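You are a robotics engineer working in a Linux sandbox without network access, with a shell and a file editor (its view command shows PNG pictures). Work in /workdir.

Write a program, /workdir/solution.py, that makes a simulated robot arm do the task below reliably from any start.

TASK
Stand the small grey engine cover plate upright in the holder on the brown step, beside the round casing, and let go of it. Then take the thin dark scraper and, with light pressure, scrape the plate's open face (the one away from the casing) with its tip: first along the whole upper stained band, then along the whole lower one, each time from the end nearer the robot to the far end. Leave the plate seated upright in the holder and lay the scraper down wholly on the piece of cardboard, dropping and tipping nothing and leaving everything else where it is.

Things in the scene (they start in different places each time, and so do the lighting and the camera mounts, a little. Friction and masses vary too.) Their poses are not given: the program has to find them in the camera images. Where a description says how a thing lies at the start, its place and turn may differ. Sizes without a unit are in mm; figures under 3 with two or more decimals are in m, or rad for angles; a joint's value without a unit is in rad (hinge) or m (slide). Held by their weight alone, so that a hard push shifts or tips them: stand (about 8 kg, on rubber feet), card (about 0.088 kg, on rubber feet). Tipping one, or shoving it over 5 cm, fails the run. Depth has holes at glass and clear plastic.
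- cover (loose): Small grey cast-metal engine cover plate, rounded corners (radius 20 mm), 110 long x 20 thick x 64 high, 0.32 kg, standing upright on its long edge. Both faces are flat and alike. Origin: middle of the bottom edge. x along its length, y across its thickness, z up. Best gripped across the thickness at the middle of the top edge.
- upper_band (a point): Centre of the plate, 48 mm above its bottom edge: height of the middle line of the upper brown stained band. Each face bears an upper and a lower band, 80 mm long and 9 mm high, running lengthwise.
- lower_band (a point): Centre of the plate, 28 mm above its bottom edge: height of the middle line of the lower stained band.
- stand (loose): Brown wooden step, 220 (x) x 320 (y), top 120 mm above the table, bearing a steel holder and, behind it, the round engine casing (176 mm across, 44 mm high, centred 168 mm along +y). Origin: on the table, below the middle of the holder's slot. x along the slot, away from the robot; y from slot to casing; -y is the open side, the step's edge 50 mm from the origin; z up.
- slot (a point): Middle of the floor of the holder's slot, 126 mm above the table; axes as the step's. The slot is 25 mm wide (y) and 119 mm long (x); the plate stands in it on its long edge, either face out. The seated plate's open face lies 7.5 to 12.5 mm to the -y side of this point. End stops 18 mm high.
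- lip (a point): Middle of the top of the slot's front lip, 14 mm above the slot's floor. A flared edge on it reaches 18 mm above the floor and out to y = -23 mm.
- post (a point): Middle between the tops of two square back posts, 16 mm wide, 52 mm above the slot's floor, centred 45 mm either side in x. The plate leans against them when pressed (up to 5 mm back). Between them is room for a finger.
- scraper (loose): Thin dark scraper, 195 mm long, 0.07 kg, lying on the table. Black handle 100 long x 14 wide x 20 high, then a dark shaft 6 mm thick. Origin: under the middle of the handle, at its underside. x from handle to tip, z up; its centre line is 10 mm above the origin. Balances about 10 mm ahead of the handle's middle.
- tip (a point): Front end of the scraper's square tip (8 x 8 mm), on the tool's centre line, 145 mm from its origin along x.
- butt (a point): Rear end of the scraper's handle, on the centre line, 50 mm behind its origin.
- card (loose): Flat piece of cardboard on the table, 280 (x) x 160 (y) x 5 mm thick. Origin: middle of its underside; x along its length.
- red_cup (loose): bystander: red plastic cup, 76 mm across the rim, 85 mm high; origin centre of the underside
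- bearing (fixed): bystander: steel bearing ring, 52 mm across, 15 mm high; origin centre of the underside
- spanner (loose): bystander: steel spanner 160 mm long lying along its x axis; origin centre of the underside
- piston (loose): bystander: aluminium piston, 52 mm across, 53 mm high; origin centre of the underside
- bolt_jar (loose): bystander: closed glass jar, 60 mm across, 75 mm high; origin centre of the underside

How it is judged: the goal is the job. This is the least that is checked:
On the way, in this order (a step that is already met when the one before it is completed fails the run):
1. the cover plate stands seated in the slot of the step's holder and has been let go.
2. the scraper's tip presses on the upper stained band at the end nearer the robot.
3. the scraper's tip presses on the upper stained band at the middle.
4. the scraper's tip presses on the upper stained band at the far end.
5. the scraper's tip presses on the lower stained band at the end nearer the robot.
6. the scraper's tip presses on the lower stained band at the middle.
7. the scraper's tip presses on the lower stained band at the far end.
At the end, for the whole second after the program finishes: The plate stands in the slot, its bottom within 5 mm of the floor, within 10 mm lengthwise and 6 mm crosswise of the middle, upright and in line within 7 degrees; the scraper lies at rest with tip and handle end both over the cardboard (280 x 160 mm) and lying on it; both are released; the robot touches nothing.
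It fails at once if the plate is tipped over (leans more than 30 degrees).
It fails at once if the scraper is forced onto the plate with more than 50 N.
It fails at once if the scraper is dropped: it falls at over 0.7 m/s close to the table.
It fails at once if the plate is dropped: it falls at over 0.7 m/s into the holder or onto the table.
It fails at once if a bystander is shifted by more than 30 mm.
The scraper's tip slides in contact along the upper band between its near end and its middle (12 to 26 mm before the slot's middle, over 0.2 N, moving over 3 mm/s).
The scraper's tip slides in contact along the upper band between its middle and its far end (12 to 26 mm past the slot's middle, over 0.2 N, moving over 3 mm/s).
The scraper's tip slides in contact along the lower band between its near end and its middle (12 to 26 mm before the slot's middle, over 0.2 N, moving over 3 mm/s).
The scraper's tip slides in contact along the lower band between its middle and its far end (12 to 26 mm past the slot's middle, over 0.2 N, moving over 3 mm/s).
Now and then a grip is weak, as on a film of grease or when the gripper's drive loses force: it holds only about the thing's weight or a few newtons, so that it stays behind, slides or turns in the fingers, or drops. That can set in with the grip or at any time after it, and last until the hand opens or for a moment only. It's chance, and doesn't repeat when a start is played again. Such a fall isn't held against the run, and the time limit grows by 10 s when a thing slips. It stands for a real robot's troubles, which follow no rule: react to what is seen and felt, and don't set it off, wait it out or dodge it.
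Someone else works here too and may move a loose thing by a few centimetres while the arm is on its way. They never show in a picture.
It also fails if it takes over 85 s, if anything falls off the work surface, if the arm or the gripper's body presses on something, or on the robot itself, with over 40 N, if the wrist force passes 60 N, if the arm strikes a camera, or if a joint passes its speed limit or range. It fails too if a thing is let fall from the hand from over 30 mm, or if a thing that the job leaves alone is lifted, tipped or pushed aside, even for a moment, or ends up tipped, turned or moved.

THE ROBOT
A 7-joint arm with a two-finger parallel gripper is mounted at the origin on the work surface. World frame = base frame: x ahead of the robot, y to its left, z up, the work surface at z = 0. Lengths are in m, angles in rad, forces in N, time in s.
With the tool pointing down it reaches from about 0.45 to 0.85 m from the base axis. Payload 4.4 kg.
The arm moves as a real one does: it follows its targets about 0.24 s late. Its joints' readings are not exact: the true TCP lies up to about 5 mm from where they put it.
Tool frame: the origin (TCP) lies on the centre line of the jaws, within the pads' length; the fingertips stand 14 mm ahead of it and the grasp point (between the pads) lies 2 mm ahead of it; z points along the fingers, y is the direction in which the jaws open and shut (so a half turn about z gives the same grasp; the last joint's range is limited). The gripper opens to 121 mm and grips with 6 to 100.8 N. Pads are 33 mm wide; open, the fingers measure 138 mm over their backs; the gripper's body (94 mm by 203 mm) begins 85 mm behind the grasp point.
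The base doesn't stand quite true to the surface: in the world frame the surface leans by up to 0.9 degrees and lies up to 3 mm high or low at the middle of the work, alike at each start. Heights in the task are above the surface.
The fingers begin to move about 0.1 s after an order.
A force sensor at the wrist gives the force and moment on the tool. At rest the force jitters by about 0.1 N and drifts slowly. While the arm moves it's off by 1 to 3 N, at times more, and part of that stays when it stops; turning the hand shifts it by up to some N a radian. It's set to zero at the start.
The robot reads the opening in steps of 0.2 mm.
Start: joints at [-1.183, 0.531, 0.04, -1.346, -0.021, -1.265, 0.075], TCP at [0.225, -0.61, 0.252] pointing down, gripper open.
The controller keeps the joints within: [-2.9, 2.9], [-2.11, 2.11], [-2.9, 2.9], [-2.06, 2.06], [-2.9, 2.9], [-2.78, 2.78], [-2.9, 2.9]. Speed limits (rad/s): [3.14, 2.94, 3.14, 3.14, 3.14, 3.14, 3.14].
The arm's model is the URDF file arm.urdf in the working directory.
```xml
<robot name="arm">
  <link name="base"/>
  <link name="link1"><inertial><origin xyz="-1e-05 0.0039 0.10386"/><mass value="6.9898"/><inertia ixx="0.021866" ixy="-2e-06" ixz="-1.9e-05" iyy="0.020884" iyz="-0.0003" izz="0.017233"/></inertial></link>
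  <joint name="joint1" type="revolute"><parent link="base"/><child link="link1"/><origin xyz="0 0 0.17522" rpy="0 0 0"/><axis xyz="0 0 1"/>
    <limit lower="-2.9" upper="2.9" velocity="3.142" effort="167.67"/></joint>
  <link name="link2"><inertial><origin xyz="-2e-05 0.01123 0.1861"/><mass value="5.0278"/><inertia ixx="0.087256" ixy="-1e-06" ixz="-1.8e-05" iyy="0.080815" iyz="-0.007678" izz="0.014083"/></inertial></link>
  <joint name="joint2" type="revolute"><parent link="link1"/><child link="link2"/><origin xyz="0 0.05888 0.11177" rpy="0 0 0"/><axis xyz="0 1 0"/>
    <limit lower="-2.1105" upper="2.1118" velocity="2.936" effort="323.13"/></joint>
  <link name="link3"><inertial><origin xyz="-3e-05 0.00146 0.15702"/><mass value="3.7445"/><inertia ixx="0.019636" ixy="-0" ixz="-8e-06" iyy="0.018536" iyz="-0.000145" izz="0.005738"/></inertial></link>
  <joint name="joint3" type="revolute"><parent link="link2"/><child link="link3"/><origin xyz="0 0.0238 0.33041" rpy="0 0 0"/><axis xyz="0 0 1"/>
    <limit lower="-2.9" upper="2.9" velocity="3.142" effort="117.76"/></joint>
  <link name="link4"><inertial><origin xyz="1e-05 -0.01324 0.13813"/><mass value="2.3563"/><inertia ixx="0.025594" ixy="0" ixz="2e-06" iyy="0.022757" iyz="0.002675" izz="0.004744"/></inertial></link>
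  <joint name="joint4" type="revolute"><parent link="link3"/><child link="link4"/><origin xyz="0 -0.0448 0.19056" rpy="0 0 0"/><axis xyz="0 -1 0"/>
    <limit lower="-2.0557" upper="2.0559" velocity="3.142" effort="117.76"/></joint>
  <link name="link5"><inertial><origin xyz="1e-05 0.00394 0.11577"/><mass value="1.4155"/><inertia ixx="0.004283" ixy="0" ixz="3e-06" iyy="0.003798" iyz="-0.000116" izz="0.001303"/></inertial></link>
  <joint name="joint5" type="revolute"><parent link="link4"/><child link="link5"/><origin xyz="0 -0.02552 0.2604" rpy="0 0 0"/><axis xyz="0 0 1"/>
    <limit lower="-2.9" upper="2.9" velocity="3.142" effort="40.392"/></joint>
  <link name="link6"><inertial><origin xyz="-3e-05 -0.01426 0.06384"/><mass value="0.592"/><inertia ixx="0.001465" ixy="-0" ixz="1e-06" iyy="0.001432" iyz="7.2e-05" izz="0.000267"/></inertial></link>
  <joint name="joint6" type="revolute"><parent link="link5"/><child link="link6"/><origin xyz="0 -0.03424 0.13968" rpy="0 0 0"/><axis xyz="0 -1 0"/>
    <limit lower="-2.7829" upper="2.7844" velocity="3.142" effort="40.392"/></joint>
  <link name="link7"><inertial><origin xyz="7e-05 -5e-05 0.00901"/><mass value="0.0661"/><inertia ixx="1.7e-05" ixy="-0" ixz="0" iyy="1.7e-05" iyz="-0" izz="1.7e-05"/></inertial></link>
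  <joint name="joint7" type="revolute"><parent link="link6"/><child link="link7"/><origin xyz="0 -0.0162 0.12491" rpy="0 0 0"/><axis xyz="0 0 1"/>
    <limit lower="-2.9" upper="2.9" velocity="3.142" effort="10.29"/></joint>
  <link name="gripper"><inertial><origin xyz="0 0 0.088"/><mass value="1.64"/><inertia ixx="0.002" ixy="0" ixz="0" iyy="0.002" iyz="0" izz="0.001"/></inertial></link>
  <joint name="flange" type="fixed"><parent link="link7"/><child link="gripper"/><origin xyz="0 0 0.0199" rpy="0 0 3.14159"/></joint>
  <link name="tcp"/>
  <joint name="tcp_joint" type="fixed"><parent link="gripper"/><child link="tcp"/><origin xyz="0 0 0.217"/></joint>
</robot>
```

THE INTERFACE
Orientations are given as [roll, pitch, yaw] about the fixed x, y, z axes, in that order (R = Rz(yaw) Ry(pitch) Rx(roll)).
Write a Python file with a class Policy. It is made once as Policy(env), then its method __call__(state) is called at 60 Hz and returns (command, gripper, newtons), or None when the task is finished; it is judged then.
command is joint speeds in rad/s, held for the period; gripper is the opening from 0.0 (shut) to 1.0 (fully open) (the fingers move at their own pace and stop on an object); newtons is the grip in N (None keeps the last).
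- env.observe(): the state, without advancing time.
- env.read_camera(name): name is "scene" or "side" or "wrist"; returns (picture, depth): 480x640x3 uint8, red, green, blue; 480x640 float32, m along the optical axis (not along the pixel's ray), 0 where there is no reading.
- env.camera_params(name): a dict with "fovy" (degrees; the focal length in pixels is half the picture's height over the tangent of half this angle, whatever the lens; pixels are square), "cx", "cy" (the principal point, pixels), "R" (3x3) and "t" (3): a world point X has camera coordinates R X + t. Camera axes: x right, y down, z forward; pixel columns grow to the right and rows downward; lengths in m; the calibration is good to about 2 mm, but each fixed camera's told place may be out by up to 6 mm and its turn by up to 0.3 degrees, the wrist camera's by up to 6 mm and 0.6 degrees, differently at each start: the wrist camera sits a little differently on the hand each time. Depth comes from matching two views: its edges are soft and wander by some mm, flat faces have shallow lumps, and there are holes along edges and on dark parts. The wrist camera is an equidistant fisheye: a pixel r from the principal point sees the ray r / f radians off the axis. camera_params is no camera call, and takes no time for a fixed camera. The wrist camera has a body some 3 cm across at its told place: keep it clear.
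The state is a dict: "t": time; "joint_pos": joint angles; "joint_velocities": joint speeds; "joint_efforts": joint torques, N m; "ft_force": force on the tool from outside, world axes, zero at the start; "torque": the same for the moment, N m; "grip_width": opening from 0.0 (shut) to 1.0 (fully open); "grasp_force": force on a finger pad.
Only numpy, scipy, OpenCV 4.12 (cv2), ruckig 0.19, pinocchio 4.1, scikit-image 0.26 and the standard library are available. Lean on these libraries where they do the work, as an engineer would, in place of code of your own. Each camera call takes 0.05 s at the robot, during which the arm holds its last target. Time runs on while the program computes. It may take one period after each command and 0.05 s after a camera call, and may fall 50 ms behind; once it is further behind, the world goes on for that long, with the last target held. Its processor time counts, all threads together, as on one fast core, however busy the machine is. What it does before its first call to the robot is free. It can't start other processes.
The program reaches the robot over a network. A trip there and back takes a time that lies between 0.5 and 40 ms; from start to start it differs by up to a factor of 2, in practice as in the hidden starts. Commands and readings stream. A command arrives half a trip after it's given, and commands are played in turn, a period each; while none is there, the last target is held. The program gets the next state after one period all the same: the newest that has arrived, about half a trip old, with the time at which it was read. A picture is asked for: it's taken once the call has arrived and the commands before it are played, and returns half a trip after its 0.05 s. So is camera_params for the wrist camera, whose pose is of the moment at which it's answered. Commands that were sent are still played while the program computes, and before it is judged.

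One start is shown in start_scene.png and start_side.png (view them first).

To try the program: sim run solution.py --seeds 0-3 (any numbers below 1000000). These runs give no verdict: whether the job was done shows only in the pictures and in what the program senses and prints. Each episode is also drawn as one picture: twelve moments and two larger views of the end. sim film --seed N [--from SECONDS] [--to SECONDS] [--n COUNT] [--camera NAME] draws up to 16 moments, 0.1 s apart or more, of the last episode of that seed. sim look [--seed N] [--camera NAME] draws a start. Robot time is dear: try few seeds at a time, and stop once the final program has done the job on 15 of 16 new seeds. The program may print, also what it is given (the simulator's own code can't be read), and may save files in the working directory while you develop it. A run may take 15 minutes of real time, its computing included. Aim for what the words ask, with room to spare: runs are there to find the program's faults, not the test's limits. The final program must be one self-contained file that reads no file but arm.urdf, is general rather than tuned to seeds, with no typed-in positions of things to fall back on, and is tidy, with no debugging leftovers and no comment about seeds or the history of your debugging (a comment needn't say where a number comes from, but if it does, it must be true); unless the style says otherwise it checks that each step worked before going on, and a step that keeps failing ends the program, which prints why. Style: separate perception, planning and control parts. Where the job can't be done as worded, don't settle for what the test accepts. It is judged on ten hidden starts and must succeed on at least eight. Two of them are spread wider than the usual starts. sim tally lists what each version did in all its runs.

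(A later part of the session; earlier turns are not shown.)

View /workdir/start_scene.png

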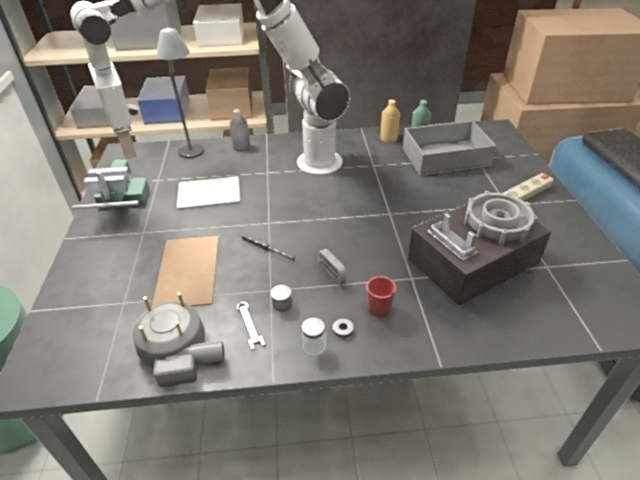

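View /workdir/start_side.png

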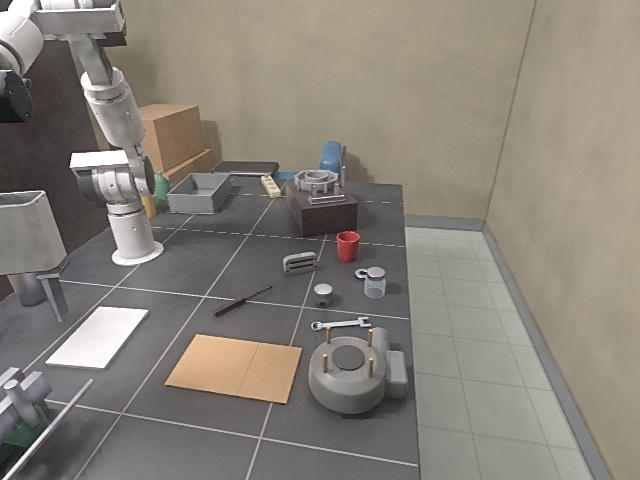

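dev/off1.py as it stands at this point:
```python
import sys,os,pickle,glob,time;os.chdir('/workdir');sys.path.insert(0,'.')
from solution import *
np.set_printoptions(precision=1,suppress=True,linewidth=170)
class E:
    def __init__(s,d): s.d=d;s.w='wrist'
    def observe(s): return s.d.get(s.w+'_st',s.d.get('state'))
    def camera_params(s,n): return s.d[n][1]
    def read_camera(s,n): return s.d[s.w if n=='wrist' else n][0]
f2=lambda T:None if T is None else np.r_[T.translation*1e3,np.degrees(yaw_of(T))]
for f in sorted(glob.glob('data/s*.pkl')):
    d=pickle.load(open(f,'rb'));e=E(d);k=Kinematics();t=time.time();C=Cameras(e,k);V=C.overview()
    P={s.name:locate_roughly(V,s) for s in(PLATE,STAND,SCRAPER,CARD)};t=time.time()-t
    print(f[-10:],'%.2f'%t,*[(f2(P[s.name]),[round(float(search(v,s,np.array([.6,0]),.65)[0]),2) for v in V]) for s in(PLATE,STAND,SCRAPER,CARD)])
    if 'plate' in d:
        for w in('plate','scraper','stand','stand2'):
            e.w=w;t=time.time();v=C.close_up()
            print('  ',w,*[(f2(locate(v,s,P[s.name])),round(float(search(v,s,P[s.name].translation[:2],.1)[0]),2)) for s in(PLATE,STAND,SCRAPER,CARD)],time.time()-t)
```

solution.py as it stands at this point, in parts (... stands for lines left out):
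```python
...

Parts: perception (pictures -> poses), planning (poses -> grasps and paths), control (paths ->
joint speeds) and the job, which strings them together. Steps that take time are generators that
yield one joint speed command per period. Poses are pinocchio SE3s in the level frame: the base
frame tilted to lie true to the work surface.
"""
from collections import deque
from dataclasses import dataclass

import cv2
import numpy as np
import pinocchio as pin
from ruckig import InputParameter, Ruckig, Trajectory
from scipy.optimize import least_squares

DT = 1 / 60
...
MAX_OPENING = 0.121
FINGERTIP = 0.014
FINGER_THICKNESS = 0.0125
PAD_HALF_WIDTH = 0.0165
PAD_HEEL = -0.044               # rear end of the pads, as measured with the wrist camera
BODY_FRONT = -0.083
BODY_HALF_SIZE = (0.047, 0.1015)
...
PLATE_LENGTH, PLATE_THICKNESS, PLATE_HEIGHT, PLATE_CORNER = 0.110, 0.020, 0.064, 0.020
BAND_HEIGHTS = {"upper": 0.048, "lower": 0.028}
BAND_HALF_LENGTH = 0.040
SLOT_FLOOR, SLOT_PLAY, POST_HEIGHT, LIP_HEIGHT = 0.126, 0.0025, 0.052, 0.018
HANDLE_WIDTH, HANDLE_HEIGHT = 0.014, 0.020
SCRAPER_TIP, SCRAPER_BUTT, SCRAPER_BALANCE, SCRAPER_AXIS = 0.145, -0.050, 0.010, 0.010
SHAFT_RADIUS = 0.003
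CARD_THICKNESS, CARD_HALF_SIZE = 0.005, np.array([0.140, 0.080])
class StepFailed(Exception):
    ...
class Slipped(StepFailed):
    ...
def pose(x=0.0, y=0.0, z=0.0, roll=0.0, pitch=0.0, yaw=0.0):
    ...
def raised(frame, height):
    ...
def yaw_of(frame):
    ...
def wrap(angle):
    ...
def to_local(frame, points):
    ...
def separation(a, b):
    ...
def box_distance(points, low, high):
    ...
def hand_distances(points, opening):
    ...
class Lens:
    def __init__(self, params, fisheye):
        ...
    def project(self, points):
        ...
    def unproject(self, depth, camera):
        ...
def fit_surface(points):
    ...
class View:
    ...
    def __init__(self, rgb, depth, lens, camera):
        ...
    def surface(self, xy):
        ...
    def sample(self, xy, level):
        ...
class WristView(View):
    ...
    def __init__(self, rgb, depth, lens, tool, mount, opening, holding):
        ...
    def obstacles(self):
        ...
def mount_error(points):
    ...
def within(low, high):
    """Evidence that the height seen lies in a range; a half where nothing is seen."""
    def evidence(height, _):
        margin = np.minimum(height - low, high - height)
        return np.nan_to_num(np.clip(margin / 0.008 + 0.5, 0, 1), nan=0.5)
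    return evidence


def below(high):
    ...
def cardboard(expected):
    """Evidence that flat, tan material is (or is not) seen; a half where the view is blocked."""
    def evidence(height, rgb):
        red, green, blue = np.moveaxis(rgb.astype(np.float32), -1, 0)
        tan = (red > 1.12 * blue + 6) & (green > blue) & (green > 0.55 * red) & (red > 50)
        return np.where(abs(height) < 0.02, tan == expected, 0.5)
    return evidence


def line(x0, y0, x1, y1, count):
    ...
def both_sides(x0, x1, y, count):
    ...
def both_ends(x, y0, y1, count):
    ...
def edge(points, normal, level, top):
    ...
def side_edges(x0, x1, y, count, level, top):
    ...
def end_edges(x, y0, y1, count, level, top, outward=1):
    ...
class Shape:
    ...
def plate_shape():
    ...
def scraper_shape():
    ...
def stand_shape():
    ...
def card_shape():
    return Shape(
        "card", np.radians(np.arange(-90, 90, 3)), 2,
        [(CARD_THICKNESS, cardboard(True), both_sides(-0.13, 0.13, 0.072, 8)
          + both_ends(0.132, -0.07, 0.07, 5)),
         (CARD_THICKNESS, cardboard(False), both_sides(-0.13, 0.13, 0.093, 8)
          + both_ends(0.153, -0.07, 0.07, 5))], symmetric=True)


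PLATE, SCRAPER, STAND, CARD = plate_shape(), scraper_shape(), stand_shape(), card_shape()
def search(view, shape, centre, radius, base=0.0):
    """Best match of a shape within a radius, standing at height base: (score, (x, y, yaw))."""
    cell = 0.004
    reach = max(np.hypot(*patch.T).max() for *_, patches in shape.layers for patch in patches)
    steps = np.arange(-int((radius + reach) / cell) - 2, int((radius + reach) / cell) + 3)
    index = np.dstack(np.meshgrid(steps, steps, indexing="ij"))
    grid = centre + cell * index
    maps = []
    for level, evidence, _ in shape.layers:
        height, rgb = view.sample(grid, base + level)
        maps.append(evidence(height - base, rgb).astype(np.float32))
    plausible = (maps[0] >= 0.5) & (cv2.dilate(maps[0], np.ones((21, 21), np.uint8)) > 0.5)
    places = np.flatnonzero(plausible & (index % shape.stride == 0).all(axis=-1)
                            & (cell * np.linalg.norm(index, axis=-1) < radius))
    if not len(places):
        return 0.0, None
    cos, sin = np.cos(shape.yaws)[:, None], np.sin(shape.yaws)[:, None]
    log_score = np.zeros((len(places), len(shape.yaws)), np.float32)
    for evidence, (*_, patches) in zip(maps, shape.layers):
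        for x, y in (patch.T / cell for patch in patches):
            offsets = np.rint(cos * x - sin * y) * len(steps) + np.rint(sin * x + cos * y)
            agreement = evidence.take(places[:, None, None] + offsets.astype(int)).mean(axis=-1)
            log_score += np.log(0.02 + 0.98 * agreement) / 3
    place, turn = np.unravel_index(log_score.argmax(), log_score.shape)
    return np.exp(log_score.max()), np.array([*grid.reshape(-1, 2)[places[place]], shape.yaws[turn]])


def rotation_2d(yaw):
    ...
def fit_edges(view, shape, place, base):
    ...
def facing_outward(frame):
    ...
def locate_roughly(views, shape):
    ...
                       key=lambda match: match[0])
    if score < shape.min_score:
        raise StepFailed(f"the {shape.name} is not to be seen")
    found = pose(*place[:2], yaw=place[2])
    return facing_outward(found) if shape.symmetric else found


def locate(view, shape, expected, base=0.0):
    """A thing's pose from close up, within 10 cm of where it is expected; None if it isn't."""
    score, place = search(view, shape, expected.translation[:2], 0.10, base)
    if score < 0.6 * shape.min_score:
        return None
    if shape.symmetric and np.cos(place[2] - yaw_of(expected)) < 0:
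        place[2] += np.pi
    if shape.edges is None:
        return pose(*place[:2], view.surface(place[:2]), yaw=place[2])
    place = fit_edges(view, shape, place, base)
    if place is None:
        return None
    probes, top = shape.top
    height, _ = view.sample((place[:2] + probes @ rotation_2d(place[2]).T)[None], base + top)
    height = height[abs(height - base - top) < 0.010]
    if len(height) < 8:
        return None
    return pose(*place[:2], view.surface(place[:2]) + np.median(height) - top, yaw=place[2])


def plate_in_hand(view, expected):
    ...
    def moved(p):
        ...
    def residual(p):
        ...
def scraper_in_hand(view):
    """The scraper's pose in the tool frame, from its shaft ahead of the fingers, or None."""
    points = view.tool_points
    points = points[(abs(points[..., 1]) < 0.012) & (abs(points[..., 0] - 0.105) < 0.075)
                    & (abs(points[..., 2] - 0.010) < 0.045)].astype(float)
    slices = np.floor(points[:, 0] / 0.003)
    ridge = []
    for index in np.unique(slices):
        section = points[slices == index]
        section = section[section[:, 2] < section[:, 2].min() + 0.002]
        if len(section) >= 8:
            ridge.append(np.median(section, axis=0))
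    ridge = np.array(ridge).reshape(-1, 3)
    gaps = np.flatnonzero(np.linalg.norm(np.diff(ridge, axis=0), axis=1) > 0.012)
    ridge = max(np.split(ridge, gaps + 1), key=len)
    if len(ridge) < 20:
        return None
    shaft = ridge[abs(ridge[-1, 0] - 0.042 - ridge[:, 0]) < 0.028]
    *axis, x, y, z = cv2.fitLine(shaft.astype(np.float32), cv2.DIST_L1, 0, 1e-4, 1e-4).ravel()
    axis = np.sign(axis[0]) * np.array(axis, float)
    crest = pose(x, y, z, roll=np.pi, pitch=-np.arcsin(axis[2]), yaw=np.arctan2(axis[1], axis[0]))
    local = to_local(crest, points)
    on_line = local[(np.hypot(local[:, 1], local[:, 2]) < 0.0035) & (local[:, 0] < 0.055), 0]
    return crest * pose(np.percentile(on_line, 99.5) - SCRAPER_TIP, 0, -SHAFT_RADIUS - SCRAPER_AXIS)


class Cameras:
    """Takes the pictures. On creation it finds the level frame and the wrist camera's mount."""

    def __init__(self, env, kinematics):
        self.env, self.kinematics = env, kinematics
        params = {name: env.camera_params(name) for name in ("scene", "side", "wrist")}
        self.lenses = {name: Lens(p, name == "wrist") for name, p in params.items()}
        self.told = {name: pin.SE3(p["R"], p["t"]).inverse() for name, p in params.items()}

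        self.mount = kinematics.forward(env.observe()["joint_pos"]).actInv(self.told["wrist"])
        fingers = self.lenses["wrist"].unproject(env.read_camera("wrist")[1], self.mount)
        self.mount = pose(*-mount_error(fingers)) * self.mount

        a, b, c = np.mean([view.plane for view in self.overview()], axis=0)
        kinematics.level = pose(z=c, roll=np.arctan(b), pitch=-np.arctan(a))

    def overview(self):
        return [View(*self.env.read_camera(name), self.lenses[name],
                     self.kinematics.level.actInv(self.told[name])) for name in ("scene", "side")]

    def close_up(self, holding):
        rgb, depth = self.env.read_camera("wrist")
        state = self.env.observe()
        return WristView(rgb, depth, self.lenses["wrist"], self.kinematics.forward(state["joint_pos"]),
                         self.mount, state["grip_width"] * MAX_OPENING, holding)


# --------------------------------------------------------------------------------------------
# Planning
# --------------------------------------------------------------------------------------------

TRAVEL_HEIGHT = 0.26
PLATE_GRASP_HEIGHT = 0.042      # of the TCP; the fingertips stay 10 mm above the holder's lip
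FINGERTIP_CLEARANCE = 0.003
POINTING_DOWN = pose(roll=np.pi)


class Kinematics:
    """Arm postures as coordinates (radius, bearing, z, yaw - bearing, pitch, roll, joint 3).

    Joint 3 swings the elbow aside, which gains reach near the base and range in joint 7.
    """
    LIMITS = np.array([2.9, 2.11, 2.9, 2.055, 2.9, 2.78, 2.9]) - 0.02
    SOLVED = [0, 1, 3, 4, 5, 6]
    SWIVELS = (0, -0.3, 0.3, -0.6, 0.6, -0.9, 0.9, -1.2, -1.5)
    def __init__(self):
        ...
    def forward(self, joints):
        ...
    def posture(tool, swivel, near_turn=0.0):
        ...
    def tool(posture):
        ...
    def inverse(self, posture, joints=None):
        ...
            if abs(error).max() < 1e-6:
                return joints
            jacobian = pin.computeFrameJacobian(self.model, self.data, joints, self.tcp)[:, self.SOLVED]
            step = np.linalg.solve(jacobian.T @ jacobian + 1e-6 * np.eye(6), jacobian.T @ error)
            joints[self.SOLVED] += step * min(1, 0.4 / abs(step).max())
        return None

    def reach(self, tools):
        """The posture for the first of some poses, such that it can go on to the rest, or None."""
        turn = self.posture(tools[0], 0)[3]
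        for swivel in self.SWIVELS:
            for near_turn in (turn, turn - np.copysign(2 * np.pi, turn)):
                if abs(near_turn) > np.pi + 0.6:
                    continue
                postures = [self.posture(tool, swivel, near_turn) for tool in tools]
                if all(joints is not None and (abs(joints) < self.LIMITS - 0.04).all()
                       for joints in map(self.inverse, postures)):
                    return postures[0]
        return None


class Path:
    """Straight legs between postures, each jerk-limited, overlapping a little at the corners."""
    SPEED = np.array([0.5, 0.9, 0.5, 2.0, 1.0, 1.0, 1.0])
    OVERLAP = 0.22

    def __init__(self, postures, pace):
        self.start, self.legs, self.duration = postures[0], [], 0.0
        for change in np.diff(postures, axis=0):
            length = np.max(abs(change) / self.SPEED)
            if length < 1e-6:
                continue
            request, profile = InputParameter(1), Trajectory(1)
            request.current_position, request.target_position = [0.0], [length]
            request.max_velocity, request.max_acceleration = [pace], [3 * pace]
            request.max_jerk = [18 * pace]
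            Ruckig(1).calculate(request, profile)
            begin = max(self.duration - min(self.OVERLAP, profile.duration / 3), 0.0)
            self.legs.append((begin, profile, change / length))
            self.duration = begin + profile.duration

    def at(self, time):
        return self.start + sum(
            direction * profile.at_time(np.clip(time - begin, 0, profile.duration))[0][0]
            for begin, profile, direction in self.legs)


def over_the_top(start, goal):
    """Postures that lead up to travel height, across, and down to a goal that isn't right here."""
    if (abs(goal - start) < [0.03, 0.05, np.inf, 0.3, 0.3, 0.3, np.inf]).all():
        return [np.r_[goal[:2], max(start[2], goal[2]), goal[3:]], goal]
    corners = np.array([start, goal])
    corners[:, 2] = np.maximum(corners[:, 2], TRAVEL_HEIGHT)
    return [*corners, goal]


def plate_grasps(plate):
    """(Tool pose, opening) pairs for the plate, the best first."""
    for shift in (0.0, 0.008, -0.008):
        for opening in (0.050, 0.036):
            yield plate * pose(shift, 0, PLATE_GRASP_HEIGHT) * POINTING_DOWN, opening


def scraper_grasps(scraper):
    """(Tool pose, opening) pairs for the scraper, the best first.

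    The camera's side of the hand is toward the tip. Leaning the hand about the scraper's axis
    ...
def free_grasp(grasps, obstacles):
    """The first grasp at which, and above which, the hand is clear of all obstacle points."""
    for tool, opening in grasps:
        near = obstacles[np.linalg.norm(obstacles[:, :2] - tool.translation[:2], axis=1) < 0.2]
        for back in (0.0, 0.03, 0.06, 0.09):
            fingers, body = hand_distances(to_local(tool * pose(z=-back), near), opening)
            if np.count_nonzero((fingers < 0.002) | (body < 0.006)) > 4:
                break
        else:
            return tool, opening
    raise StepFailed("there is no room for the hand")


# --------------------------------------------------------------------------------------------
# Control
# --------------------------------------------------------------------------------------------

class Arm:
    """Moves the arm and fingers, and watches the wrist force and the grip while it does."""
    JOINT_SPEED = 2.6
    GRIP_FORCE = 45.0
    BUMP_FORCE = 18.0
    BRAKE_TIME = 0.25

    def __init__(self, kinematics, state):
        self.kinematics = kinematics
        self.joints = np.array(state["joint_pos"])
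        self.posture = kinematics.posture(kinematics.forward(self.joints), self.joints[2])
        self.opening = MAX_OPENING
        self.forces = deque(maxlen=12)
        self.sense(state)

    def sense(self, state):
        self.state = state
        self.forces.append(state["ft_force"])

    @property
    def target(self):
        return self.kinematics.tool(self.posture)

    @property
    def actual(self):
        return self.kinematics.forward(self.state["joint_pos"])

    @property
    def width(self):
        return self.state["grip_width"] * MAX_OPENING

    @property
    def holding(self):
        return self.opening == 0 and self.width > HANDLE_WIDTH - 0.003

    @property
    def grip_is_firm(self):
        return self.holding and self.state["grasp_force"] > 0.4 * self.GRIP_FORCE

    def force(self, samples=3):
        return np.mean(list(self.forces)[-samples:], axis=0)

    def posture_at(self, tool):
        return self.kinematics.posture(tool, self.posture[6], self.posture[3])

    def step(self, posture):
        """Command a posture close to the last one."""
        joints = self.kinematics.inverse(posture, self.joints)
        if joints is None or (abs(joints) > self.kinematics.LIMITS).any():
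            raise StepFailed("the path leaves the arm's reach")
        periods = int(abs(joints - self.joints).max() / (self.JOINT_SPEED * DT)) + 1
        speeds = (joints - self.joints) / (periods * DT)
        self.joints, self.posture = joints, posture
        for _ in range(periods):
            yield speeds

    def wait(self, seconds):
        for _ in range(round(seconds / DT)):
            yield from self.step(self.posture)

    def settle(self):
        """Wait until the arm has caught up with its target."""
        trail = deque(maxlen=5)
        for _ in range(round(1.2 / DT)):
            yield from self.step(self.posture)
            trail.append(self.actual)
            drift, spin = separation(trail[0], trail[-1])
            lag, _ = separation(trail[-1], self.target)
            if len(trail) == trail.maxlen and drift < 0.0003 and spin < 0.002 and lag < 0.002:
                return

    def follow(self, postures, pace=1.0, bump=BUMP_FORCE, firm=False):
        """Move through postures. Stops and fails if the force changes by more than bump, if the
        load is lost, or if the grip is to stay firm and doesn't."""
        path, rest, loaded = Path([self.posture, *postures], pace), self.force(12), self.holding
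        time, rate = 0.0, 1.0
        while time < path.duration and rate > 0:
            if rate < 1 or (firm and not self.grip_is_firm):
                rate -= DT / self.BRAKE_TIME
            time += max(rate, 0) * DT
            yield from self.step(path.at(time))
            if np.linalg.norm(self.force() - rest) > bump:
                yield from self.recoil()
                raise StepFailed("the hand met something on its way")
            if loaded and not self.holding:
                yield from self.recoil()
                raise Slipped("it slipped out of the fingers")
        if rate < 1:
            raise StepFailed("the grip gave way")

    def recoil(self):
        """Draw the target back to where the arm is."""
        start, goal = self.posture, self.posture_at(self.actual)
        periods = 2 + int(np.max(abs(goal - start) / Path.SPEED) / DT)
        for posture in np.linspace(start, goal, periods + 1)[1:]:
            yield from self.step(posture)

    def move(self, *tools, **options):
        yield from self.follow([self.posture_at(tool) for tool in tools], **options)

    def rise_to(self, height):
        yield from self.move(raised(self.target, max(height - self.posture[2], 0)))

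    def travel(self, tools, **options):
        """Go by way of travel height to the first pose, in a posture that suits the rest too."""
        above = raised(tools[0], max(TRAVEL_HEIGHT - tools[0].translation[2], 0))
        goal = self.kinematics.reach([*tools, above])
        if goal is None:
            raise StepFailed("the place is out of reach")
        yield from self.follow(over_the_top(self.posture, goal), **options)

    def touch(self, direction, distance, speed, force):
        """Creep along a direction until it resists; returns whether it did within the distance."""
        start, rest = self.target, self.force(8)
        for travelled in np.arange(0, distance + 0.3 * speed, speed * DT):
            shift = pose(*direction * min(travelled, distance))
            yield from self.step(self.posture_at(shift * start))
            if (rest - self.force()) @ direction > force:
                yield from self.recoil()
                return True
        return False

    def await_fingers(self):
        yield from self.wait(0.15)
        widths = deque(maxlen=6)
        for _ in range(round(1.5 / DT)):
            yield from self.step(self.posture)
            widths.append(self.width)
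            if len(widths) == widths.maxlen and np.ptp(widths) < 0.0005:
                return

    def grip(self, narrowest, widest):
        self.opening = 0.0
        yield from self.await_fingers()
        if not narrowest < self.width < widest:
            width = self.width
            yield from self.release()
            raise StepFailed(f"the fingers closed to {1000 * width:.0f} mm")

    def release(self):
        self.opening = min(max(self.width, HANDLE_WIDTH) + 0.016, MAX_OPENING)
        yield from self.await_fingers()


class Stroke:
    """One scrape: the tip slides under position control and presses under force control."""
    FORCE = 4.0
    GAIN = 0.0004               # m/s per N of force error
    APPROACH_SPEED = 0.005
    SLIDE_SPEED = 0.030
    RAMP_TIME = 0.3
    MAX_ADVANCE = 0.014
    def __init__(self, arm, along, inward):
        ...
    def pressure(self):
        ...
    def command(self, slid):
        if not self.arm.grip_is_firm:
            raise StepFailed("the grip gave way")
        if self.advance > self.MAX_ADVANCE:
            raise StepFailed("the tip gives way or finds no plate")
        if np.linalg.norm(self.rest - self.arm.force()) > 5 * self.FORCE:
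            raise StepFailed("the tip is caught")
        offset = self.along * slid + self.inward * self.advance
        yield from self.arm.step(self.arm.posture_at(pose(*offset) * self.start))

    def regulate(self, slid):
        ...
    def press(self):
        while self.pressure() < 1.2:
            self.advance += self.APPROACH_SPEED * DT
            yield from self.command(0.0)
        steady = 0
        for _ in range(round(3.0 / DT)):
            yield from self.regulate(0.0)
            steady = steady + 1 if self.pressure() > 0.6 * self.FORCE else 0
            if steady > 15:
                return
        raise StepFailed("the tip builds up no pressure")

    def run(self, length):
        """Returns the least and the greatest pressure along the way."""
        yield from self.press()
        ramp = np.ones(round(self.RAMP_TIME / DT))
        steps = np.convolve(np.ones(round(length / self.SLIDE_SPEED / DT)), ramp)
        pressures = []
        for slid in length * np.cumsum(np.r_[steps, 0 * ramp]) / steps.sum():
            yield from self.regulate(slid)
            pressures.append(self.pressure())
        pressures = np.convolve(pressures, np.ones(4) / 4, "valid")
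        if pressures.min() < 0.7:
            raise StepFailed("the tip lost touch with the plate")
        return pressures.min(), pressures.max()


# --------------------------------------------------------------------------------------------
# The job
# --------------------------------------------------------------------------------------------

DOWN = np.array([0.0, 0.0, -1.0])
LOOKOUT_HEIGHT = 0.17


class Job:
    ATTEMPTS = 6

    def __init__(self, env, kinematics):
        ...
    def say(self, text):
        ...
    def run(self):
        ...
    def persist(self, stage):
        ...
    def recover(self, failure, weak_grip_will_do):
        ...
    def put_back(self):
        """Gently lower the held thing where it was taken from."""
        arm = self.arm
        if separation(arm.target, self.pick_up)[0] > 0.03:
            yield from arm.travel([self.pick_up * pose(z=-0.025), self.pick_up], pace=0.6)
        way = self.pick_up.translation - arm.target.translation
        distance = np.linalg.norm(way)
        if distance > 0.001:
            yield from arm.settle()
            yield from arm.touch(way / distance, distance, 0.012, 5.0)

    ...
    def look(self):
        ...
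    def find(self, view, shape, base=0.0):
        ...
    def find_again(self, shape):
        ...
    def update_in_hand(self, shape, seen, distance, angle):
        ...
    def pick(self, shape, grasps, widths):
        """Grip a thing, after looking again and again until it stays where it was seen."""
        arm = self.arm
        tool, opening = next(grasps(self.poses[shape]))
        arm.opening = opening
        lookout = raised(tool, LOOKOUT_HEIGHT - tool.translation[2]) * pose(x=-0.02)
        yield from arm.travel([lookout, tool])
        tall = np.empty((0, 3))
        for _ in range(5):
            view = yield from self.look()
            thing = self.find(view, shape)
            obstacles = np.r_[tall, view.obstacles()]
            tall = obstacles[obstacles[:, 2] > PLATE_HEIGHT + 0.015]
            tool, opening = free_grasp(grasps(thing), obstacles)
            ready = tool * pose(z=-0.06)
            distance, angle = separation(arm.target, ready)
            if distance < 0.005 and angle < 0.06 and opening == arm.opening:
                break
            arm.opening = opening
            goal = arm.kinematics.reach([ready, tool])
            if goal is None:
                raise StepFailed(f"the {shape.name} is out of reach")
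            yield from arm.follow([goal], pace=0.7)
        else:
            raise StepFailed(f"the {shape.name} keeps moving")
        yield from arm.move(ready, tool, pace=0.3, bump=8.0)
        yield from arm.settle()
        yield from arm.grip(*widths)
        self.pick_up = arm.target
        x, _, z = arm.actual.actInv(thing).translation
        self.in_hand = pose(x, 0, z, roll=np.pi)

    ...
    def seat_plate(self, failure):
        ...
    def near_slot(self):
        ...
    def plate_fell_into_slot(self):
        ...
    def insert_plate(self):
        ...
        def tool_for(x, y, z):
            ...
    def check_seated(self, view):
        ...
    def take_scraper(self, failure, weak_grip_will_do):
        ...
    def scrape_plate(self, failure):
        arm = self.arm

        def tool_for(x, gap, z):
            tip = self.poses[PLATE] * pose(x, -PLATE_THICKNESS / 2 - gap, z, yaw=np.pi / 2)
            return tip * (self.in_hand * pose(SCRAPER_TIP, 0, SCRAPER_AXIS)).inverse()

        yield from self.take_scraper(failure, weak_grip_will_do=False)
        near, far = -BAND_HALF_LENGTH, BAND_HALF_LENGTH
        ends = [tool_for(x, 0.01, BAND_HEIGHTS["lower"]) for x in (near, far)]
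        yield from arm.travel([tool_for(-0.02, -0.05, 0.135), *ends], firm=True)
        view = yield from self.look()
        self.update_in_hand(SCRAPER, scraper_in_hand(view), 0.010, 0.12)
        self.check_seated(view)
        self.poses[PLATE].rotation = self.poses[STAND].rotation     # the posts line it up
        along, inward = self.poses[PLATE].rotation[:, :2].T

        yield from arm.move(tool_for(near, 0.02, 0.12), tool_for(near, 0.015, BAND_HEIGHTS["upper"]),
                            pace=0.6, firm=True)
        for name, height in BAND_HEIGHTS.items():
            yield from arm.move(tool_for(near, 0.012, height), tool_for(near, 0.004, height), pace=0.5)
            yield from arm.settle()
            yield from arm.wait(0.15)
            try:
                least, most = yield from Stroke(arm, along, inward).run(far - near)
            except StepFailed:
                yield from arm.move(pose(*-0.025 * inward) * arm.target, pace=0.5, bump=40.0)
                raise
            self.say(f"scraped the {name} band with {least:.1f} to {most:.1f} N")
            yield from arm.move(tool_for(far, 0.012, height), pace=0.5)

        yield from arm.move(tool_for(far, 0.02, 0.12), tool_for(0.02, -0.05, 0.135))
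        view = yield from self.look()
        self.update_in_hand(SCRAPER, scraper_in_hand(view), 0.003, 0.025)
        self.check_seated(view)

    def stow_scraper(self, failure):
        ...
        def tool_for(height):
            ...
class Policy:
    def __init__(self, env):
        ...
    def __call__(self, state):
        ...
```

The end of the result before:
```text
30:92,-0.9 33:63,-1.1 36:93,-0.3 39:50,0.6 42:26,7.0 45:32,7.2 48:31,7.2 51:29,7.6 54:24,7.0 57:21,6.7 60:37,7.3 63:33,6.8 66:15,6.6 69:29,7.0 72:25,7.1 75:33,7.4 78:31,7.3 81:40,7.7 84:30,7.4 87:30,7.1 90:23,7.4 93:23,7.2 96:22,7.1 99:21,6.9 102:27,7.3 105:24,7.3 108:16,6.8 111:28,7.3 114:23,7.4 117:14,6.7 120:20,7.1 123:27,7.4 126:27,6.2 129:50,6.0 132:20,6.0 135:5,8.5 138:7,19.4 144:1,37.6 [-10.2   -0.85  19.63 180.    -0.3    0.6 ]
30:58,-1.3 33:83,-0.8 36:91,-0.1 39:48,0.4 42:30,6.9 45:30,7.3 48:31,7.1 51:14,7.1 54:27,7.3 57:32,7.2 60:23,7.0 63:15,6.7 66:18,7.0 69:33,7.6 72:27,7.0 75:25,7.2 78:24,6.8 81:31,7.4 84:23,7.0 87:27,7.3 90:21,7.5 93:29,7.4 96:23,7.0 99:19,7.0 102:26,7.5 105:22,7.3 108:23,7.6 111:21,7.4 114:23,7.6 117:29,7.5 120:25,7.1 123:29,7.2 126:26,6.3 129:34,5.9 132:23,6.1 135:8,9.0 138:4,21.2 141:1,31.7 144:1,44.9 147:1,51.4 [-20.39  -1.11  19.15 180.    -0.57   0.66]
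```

```bash
cd /workdir; python3 - <<'E'
s=open('solution.py').read()
def rep(a,b):
    global s
    assert s.count(a)>=1,a
    s=s.replace(a,b)
def between(a,b,new):
    global s
    i=s.index(a);j=s.index(b,i);s=s[:i]+new+s[j:]
rep('''    local = to_local(crest, points)
    on_line = local[(np.hypot(local[:, 1], local[:, 2]) < 0.0035) & (local[:, 0] < 0.055), 0]
''','''    local = to_local(crest, points[points[:, 0] < ridge[-1, 0] + 0.006])
    on_line = local[np.hypot(local[:, 1], local[:, 2]) < 0.0035, 0]
''')
# evidence: NaN where unknown
rep('''a range; a half where nothing is seen."""''','''a range; NaN where nothing is seen."""''')
rep("np.nan_to_num(np.clip(margin / 0.008 + 0.5, 0, 1), nan=0.5)","np.clip(margin / 0.008 + 0.5, 0, 1)")
rep("seen; a half where the view is blocked","seen; NaN where the view is blocked")
rep("tan == expected, 0.5)","tan == expected, np.nan)")
between("    maps = []\n","    place, turn = np.unravel_index",'''    maps = []
    for level, evidence, _ in shape.layers:
        height, rgb = view.sample(grid, base + level)
        maps.append(evidence(height - base, rgb).astype(np.float32))
    supported = cv2.dilate((maps[0] > 0.5).astype(np.uint8), np.ones((21, 21), np.uint8)) > 0
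    places = np.flatnonzero(supported & ~(maps[0] < 0.5) & (index % shape.stride == 0).all(axis=-1)
                            & (cell * np.linalg.norm(index, axis=-1) < radius))
    if not len(places):
        return 0.0, None
    cos, sin = np.cos(shape.yaws)[:, None], np.sin(shape.yaws)[:, None]
    log_score = np.zeros((len(places), len(shape.yaws)), np.float32)
    for evidence, (*_, patches) in zip(maps, shape.layers):
        votes = np.c_[np.nan_to_num(evidence).ravel(), np.isfinite(evidence).ravel()]
        for x, y in (patch.T / cell for patch in patches):
            offsets = np.rint(cos * x - sin * y) * len(steps) + np.rint(sin * x + cos * y)
            tally = sum(votes.take(places[:, None] + offset, axis=0) for offset in offsets.T.astype(int))
            # Hidden probes don't vote; a wholly hidden patch gets a middling score.
            log_score += np.log((tally[..., 0] + 0.15) / (tally[..., 1] + 0.25)) / 3
''')
between("def locate(view","    probes, top = shape.top",'''def locate(view, shape, expected, base=0.0):
    """A thing's pose from close up, within 10 cm of where it is expected; None if it isn't."""
    score, match = search(view, shape, expected.translation[:2], 0.10, base)
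    if score < 0.7 * shape.min_score:
        return None
    if shape.symmetric and np.cos(match[2] - yaw_of(expected)) < 0:
        match[2] += np.pi
    if shape.edges is None:
        return pose(*match[:2], view.surface(match[:2]), yaw=match[2])
    place = fit_edges(view, shape, match, base)
    if place is None:
        place = fit_edges(view, shape, np.r_[expected.translation[:2], yaw_of(expected)], base)
    if place is None:
        return None
''')
between("    def reach(self, tools):","class Path:",'''    def reach(self, tools, current):
        """The posture for the first of some poses, such that it can go on to the rest, or None.

        Little swivel is preferred, and little change from the current posture.
        """
        turn = self.posture(tools[0], 0)[3]
        turns = [t for t in (turn, turn - np.copysign(2 * np.pi, turn)) if abs(t) < np.pi + 0.7]

        def cost(choice):
            swivel, near_turn = choice
            return abs(swivel) + 0.3 * (abs(near_turn - current[3]) + abs(swivel - current[6]))

        for choice in sorted(product(self.SWIVELS, turns), key=cost):
            postures = [self.posture(tool, *choice) for tool in tools]
            if all(joints is not None and (abs(joints) < self.LIMITS - 0.04).all()
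                   for joints in map(self.inverse, postures)):
                return postures[0]
        return None


''')
rep("SWIVELS = (0, -0.3, 0.3, -0.6, 0.6, -0.9, 0.9, -1.2, -1.5)","SWIVELS = np.linspace(-1.5, 1.2, 10)")
rep("from dataclasses import dataclass\n","from dataclasses import dataclass\nfrom itertools import product\n")
rep("request.max_jerk = [18 * pace]","request.max_jerk = [17.7 * pace]")
between("def over_the_top","def plate_grasps",'''def over_the_top(start, goal):
    """Postures that lead up, across and down to a goal: the longer the way, the higher."""
    way = np.linalg.norm((Kinematics.tool(goal).translation - Kinematics.tool(start).translation)[:2])
    turn = abs(goal - start)[3:6].max()
    corners = np.array([start, goal])
    if way < 0.02 and turn < 0.3:
        corners[:, 2] = corners[:, 2].max()
    elif way < 0.10 and turn < 0.6:
        corners[:, 2] = max(corners[:, 2].max(), LOOKOUT_HEIGHT)
    else:
        corners[:, 2] = np.maximum(corners[:, 2], TRAVEL_HEIGHT)
    return [*corners, goal]


''')
rep("TRAVEL_HEIGHT = 0.26\n","TRAVEL_HEIGHT = 0.26            # the hand and its load pass over everything\nLOOKOUT_HEIGHT = 0.17           # the empty hand passes over all but the holder and casing\n")
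rep("DOWN = np.array([0.0, 0.0, -1.0])\nLOOKOUT_HEIGHT = 0.17\n","DOWN = np.array([0.0, 0.0, -1.0])\n")
rep('''        """Go by way of travel height to the first pose, in a posture that suits the rest too."""
        above = raised(tools[0], max(TRAVEL_HEIGHT - tools[0].translation[2], 0))
        goal = self.kinematics.reach([*tools, above])
''','''        """Go over the top to the first pose, in a posture that suits the rest too."""
        above = [raised(tool, max(TRAVEL_HEIGHT - tool.translation[2], 0)) for tool in tools]
        goal = self.kinematics.reach([*tools, *above], self.posture)
''')
rep('''            goal = arm.kinematics.reach([ready, tool])
            if goal is None:
                raise StepFailed(f"the {shape.name} is out of reach")
            yield from arm.follow([goal], pace=0.7)
''','''            yield from arm.travel([ready, tool], pace=0.8)
''')
rep('''        yield from arm.travel([lookout, tool])
''','''        distance, angle = separation(arm.target, lookout)
        if distance > 0.05 or angle > 0.5:
            yield from arm.travel([lookout, tool])
''')
rep('''> 0.4 * self.GRIP_FORCE''','''> 0.8 * self.GRIP_FORCE''')
rep("FORCE = 4.0\n","FORCE = 3.5\n")
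rep("SLIDE_SPEED = 0.030","SLIDE_SPEED = 0.035")
rep('''            raise StepFailed("the tip gives way or finds no plate")''','''            raise StepFailed("the tip finds no plate")''')
between("        steady = 0\n","    def run(self, length)",'''        self.advance -= self.APPROACH_SPEED * 0.05
        steady = 0
        for _ in range(round(1.5 / DT)):
            yield from self.regulate(0.0)
            steady = steady + 1 if self.pressure() > 0.6 * self.FORCE else 0
            if steady > 12:
                return
        raise Slipped("the scraper gives way in the fingers")

''')
rep("arm.touch(way / distance, distance, 0.012, 5.0)","arm.touch(way / distance, distance, 0.010, 4.0)")
rep("self.pick_up * pose(z=-0.025)","self.pick_up * pose(z=-0.02)")
rep('''        self.update_in_hand(SCRAPER, scraper_in_hand(view), 0.003, 0.025)
        self.check_seated(view)
''','''        tip = pose(SCRAPER_TIP, 0, SCRAPER_AXIS)
        before = self.in_hand * tip
        self.update_in_hand(SCRAPER, scraper_in_hand(view), 0.020, 0.12)
        if abs(before.actInv(self.in_hand * tip).translation[2]) > 0.003:
            raise Slipped("the tip may have strayed from the bands")
        self.check_seated(view)
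''')
rep("tool_for(near, 0.004, height)","tool_for(near, 0.0035, height)")
open('solution.py','w').write(s)
E
sed -i 's/v=C.close_up()/v=C.close_up(False)/; s/P={s.name/P={s.name/' dev/off1.py; OMP_NUM_THREADS=1 python3 dev/off1.py | sed 's/array//g'
python3 -c "
exec(open('dev/ld.py').read())
d,k,V=load(16821226)
for v in (V[-7],V[-4]): print(f2(scraper_in_hand(v)))
print(search(V[-1],SCRAPER,np.array([.432,.065]),.1))
for i in (3,4,5,8): print([search(V[i],s,np.array([.576,.371]),.1,b) for s,b in((STAND,0),(PLATE,.126))])"
```

```text
260618.pkl 1.56 (([488., -32.,   0., -78.]), [0.95, 0.94]) (([640., 200.,   0.,  27.]), [0.95, 0.95]) (([604., -72.,   0.,  60.]), [0.9, 0.89]) (([ 432., -304.,    0.,   -6.]), [0.75, 0.96])
261630.pkl 1.32 (([ 592., -228.,    0.,   -6.]), [0.94, 0.95]) (([552., 176.,   0.,   0.]), [0.94, 0.95]) (([568.,  56.,   0., 165.]), [0.86, 0.73]) (([ 496., -408.,    0.,    3.]), [0.74, 0.96])
290898.pkl 1.29 (([520., -96.,   0.,  12.]), [0.94, 0.94]) (([408., 256.,   0.,  15.]), [0.89, 0.94]) (([ 508.,   76.,    0., -110.]), [0.81, 0.62]) (([ 544., -368.,    0.,   -9.]), [0.77, 0.96])
290951.pkl 1.27 (([508., -76.,   0., -42.]), [0.95, 0.95]) (([504., 264.,   0.,   0.]), [0.93, 0.94]) (([548., -24.,   0., -30.]), [0.94, 0.72]) (([ 440., -416.,    0.,  -12.]), [0.65, 0.96])
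292297.pkl 0.79 (([ 528., -148.,    0.,   72.]), [0.95, 0.94]) (([584., 368.,   0.,   6.]), [0.94, 0.93]) (([432.,  60.,   0.,  55.]), [0.88, 0.85]) (([ 536., -440.,    0.,  -12.]), [0.95, 0.96])
292401.pkl 0.96 (([632.,  16.,   0.,   0.]), [0.95, 0.95]) (([584., 192.,   0.,   3.]), [0.94, 0.94]) (([ 396., -268.,    0.,   50.]), [0.92, 0.82]) (([ 616., -264.,    0.,   -9.]), [0.96, 0.95])
298571.pkl 0.88 (([476., -52.,   0.,  36.]), [0.95, 0.94]) (([616., 328.,   0.,   6.]), [0.94, 0.92]) (([476.,  60.,   0., -45.]), [0.79, 0.73]) (([ 424., -320.,    0.,   -3.]), [0.83, 0.96])
299853.pkl 1.00 (([628.,  56.,   0.,  24.]), [0.95, 0.94]) (([568., 312.,   0.,   6.]), [0.95, 0.93]) (([492., -84.,   0., -45.]), [0.91, 0.91]) (([ 464., -400.,    0.,    9.]), [0.77, 0.96])
301416.pkl 1.04 (([ 520., -268.,    0.,    6.]), [0.9, 0.95]) (([584., 288.,   0.,  21.]), [0.93, 0.94]) (([ 488., -112.,    0.,   95.]), [0.77, 0.83]) (([ 392., -464.,    0.,   -9.]), [0.96, 0.96])
301967.pkl 1.09 (([ 464., -116.,    0.,   36.]), [0.95, 0.95]) (([512., 296.,   0.,  24.]), [0.95, 0.91]) (([452.,  32.,   0., -40.]), [0.91, 0.88]) (([ 512., -456.,    0.,    9.]), [0.88, 0.96])
305529.pkl 0.92 (([440., -84.,   0., -72.]), [0.95, 0.92]) (([480., 160.,   0.,   0.]), [0.95, 0.94]) (([ 516., -252.,    0., -180.]), [0.89, 0.83]) (([ 400., -440.,    0.,   -9.]), [0.81, 0.96])
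305782.pkl 0.91 (([500.,  44.,   0.,  84.]), [0.95, 0.94]) (([640., 224.,   0.,   6.]), [0.92, 0.92]) (([ 460., -144.,    0.,   30.]), [0.9, 0.92]) (([ 592., -376.,    0.,    6.]), [0.96, 0.95])
778268.pkl 1.05 (([488., -32.,   0., -78.]), [0.95, 0.94]) (([640., 200.,   0.,  27.]), [0.95, 0.95]) (([604., -72.,   0.,  60.]), [0.9, 0.89]) (([ 432., -304.,    0.,   -6.]), [0.75, 0.96])
   plate (([480.1, -37.8,   4. , -81.4]), 0.93) (None, 0.0) (([599.8, -71.4,   4.2,  59.3]), 0.96) (([ 376. , -352. ,    3.9,  -87. ]), 0.61) 0.17589330673217773
   scraper (([480.9, -36.8,   5.1, -80.7]), 0.8) (None, 0.47) (([598.6, -73.2,   4.4,  59.3]), 0.97) (None, 0.0) 0.17795157432556152
   stand (None, 0.0) (([630.6, 217.5,   4.5,  27.8]), 0.62) (None, 0.73) (None, 0.0) 0.1586132049560547
   stand2 (([480.6, -35.7,   6.2, -83.7]), 0.95) (([630.8, 216.9,   4.1,  27.1]), 0.67) (([598.8, -75. ,   5.6,  59.1]), 0.95) (([ 368. , -360. ,    8.3,   75. ]), 0.47) 0.18524503707885742
778587.pkl 1.26 (([632.,  16.,   0.,   0.]), [0.95, 0.95]) (([584., 192.,   0.,   3.]), [0.94, 0.94]) (([ 396., -268.,    0.,   50.]), [0.92, 0.82]) (([ 616., -264.,    0.,   -9.]), [0.96, 0.95])
   plate (([630.2,  16.7,  -0.5,  -3.3]), 0.81) (([582. , 188.5,  -0.4,   1.9]), 0.48) (None, 0.0) (([ 616., -256.,   -0.,   -6.]), 0.68) 0.2117002010345459
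   scraper (None, 0.0) (None, 0.0) (([ 394.8, -263.6,   -0.4,   48.6]), 0.94) (([ 608. , -256. ,   -1.4,   -9. ]), 0.94) 0.184373140335083
   stand (([631.3,  17.4,  -0.4,  -4. ]), 0.95) (([583.6, 190. ,  -0.6,   2.9]), 0.63) (None, 0.51) (([ 616. , -264. ,    0.3,   -9. ]), 0.94) 0.20334196090698242
   stand2 (([627.8,  16.4,  -0.6,  -4.3]), 0.95) (([582.5, 189. ,  -1.3,   2.3]), 0.66) (None, 0.0) (None, 0.0) 0.21098709106445312
[-10.2   -0.85  19.63 180.    -0.3    0.6 ]
[-10.05  -0.99  19.25 180.    -0.57   0.66]
(np.float32(0.95225036), array([0.44, 0.07, 0.96]))
[(np.float32(0.8802062), array([0.58, 0.37, 0.16])), (np.float32(0.028073622), array([0.62, 0.39, 0.52]))]
[(np.float32(0.653899), array([0.58, 0.37, 0.1 ])), (np.float32(0.41681746), array([0.59, 0.37, 0.42]))]
[(np.float32(0.84360236), array([0.58, 0.37, 0.16])), (np.float32(0.9482912), array([0.58, 0.37, 0.21]))]
[(np.float32(0.69593763), array([0.58, 0.37, 0.1 ])), (np.float32(0.9434474), array([0.57, 0.37, 0.21]))]
```

```bash
cd /workdir; sed -i 's/0.07, 5))\], symmetric=True)/0.07, 5))], min_score=0.65, symmetric=True)/' solution.py; sim run dev/rec.py --seeds 0,3,6,7 | grep -v "step \[\|plate \[\|posts \|floor "
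```

```text
seed 0: ran (58.08 s, 0.84 s of it while the program computed)
  peaks (forces smoothed over 0.04 s; joint_speed as a share of its limit): {'wrist_N': 7.47, 'joint_speed': 0.64}
  printed:
      7.4 s  in hand [-1.1 -0.  42.4] [180.  -0.   0.]
     10.4 s  in hand [-1.2 -0.  42.3] [180.   -0.3   0. ]
     11.7 s  in hand [-1.2 -0.  42.4] [180.   -0.2   0. ]
     18.3 s  seated [ 1.2  1.6 -0.1]
     21.6 s  scraper [560.6  51.7  -4.9] 166.8
     28.0 s  scraper [561.7  54.   -4.8] 167.0
     34.6 s  in hand [-10.4  -0.5  24.3] [180.   -0.2  -0.9]
     34.6 s  seated [-0.7  1.7  0.2]
       tip centre above plate bottom: 48.0 mm
     41.0 s  scraped the upper band with 3.0 to 6.8 N
       tip centre above plate bottom: 28.3 mm
     47.1 s  scraped the lower band with 2.5 to 7.5 N
     49.1 s  in hand [-9.9 -0.1 24.2] [180.   -0.3  -1.1]
     49.1 s  seated [-0.1  2.  -0.1]
     51.5 s  in hand [-10.5   0.4  24.4] [ 1.8e+02 -1.0e-01 -1.4e+00]
     51.5 s  card [ 504.  -408.    -3.8] 3.0
     54.8 s  card [-47.5  -0.3   6.5]
     56.6 s  card [ 504.  -408.    -3.6] 6.0
     56.6 s  scraper [ 458.  -405.6    1.5] 1.7
     56.6 s  done
    data/run_17188351.pkl
seed 3: ran (53.19 s, 0.88 s of it while the program computed)
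  peaks (forces smoothed over 0.04 s; joint_speed as a share of its limit): {'wrist_N': 6.75, 'joint_speed': 0.65}; upsets: ['cover was moved 25 mm at 2.0 s']
  printed:
      7.7 s  in hand [-0.8 -0.  42.1] [180.   -0.6   0. ]
     10.7 s  in hand [-0.9 -0.  42. ] [180.   -0.6   0. ]
     12.1 s  in hand [-0.8 -0.  42. ] [180.   -0.6   0. ]
     18.6 s  seated [-0.3  1.3  0.5]
     21.1 s  scraper [499.1  81.3   2.7] -107.9
     23.2 s  scraper [498.4  81.4   3.1] -107.9
     29.0 s  in hand [-11.2   0.4  17.9] [ 1.8e+02  1.0e-01 -4.0e-01]
     29.0 s  seated [ 0.5  1.6 -0.3]
       tip centre above plate bottom: 47.2 mm
     35.6 s  scraped the upper band with 1.9 to 6.1 N
       tip centre above plate bottom: 27.1 mm
     41.8 s  scraped the lower band with 3.3 to 5.9 N
     43.9 s  in hand [-11.5   1.2  17.9] [ 1.8e+02  1.0e-01 -9.0e-01]
     43.9 s  seated [-0.1  1.7  0.3]
     46.5 s  in hand [-11.1  -0.3  17.8] [180.   0.  -0.]
     46.5 s  card [ 536.  -368.     1.1] -6.0
     49.9 s  card [-47.3  -0.2   5.6]
     51.7 s  card [ 544.  -376.     1.3] -9.0
     51.7 s  scraper [ 488.5 -362.3    6.8] -5.8
     51.7 s  done
    data/run_17151880.pkl
seed 6: ran (50.66 s, 0.93 s of it while the program computed)
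  peaks (forces smoothed over 0.04 s; joint_speed as a share of its limit): {'wrist_N': 7.16, 'joint_speed': 0.61}
  printed:
      7.6 s  in hand [-1.6 -0.  42.2] [180.   -0.5   0. ]
     10.7 s  in hand [-1.9 -0.  42.2] [180.   -0.7   0. ]
     12.0 s  in hand [-1.7 -0.  42.2] [180.   -0.7   0. ]
     18.6 s  seated [0.  1.5 0.1]
     20.7 s  scraper [480.7  55.9   2.1] -46.6
     22.3 s  scraper [481.1  55.4   2.4] -46.9
     27.5 s  in hand [-11.7  -0.2  18.1] [180.    0.2  -0.2]
     27.5 s  seated [-0.2  1.9  0.1]
       tip centre above plate bottom: 47.6 mm
     33.8 s  scraped the upper band with 2.8 to 7.4 N
       tip centre above plate bottom: 27.5 mm
     39.8 s  scraped the lower band with 3.1 to 7.4 N
     41.8 s  in hand [-11.6  -0.4  17.7] [1.8e+02 1.0e-01 1.0e-01]
     41.8 s  seated [-0.2  2.2  0.4]
     44.3 s  in hand [-11.7   0.   17. ] [180.   -0.4  -0.2]
     44.3 s  card [ 424.  -328.     1.5] -3.0
     47.4 s  card [-47.4  -0.2   7. ]
     49.2 s  card [ 432. -320.    2.] 0.0
     49.2 s  scraper [ 376.8 -324.9    7.8] -3.0
     49.2 s  done
    data/run_17137787.pkl
seed 7: ran (59.13 s, 0.78 s of it while the program computed)
  peaks (forces smoothed over 0.04 s; joint_speed as a share of its limit): {'wrist_N': 7.5, 'joint_speed': 0.63}
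  printed:
      8.0 s  in hand [-0.3 -0.  42.4] [180.   -0.5   0. ]
     10.6 s  in hand [-0.2 -0.  42.3] [180.   -0.5   0. ]
     11.8 s  in hand [-0.3 -0.  42.4] [180.   -0.5   0. ]
     18.6 s  seated [0.7 2.  0.1]
     21.0 s  scraper [ 506.3 -100.6   -1.6] -44.4
     22.7 s  scraper [ 507.2 -101.1   -1.4] -44.3
     24.8 s  scrape_plate: the grip gave way
     28.8 s  scraper [ 506.2 -101.    -1.1] -44.0
     30.2 s  scraper [ 506.9 -101.4   -1.3] -43.9
     35.2 s  in hand [-11.2   0.4  18.1] [ 1.8e+02 -1.0e-01 -5.0e-01]
     35.2 s  seated [ 0.3  1.6 -0. ]
       tip centre above plate bottom: 48.6 mm
     41.6 s  scraped the upper band with 2.0 to 7.3 N
       tip centre above plate bottom: 28.7 mm
     47.8 s  scraped the lower band with 2.9 to 8.0 N
     49.8 s  in hand [-11.4   0.3  17.5] [180.   -0.4  -0.4]
     49.8 s  seated [-0.7  2.4 -0. ]
     52.4 s  in hand [-12.    0.2  17.7] [180.   -0.3  -0.3]
     52.4 s  card [ 472.  -400.    -1.4] 6.0
     55.8 s  card [-47.4  -0.2   5.5]
     57.7 s  card [ 464.  -400.    -1.1] 12.0
     57.7 s  scraper [ 425.6 -405.2    4.5] 6.4
     57.7 s  done
    data/run_17169928.pkl
seed 0 drawn, picture: /workdir/pics/film_27_0.png
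seed 3 drawn, picture: /workdir/pics/film_27_3.png
seed 6 drawn, picture: /workdir/pics/film_27_6.png
seed 7 drawn, picture: /workdir/pics/film_27_7.png
4 run
```

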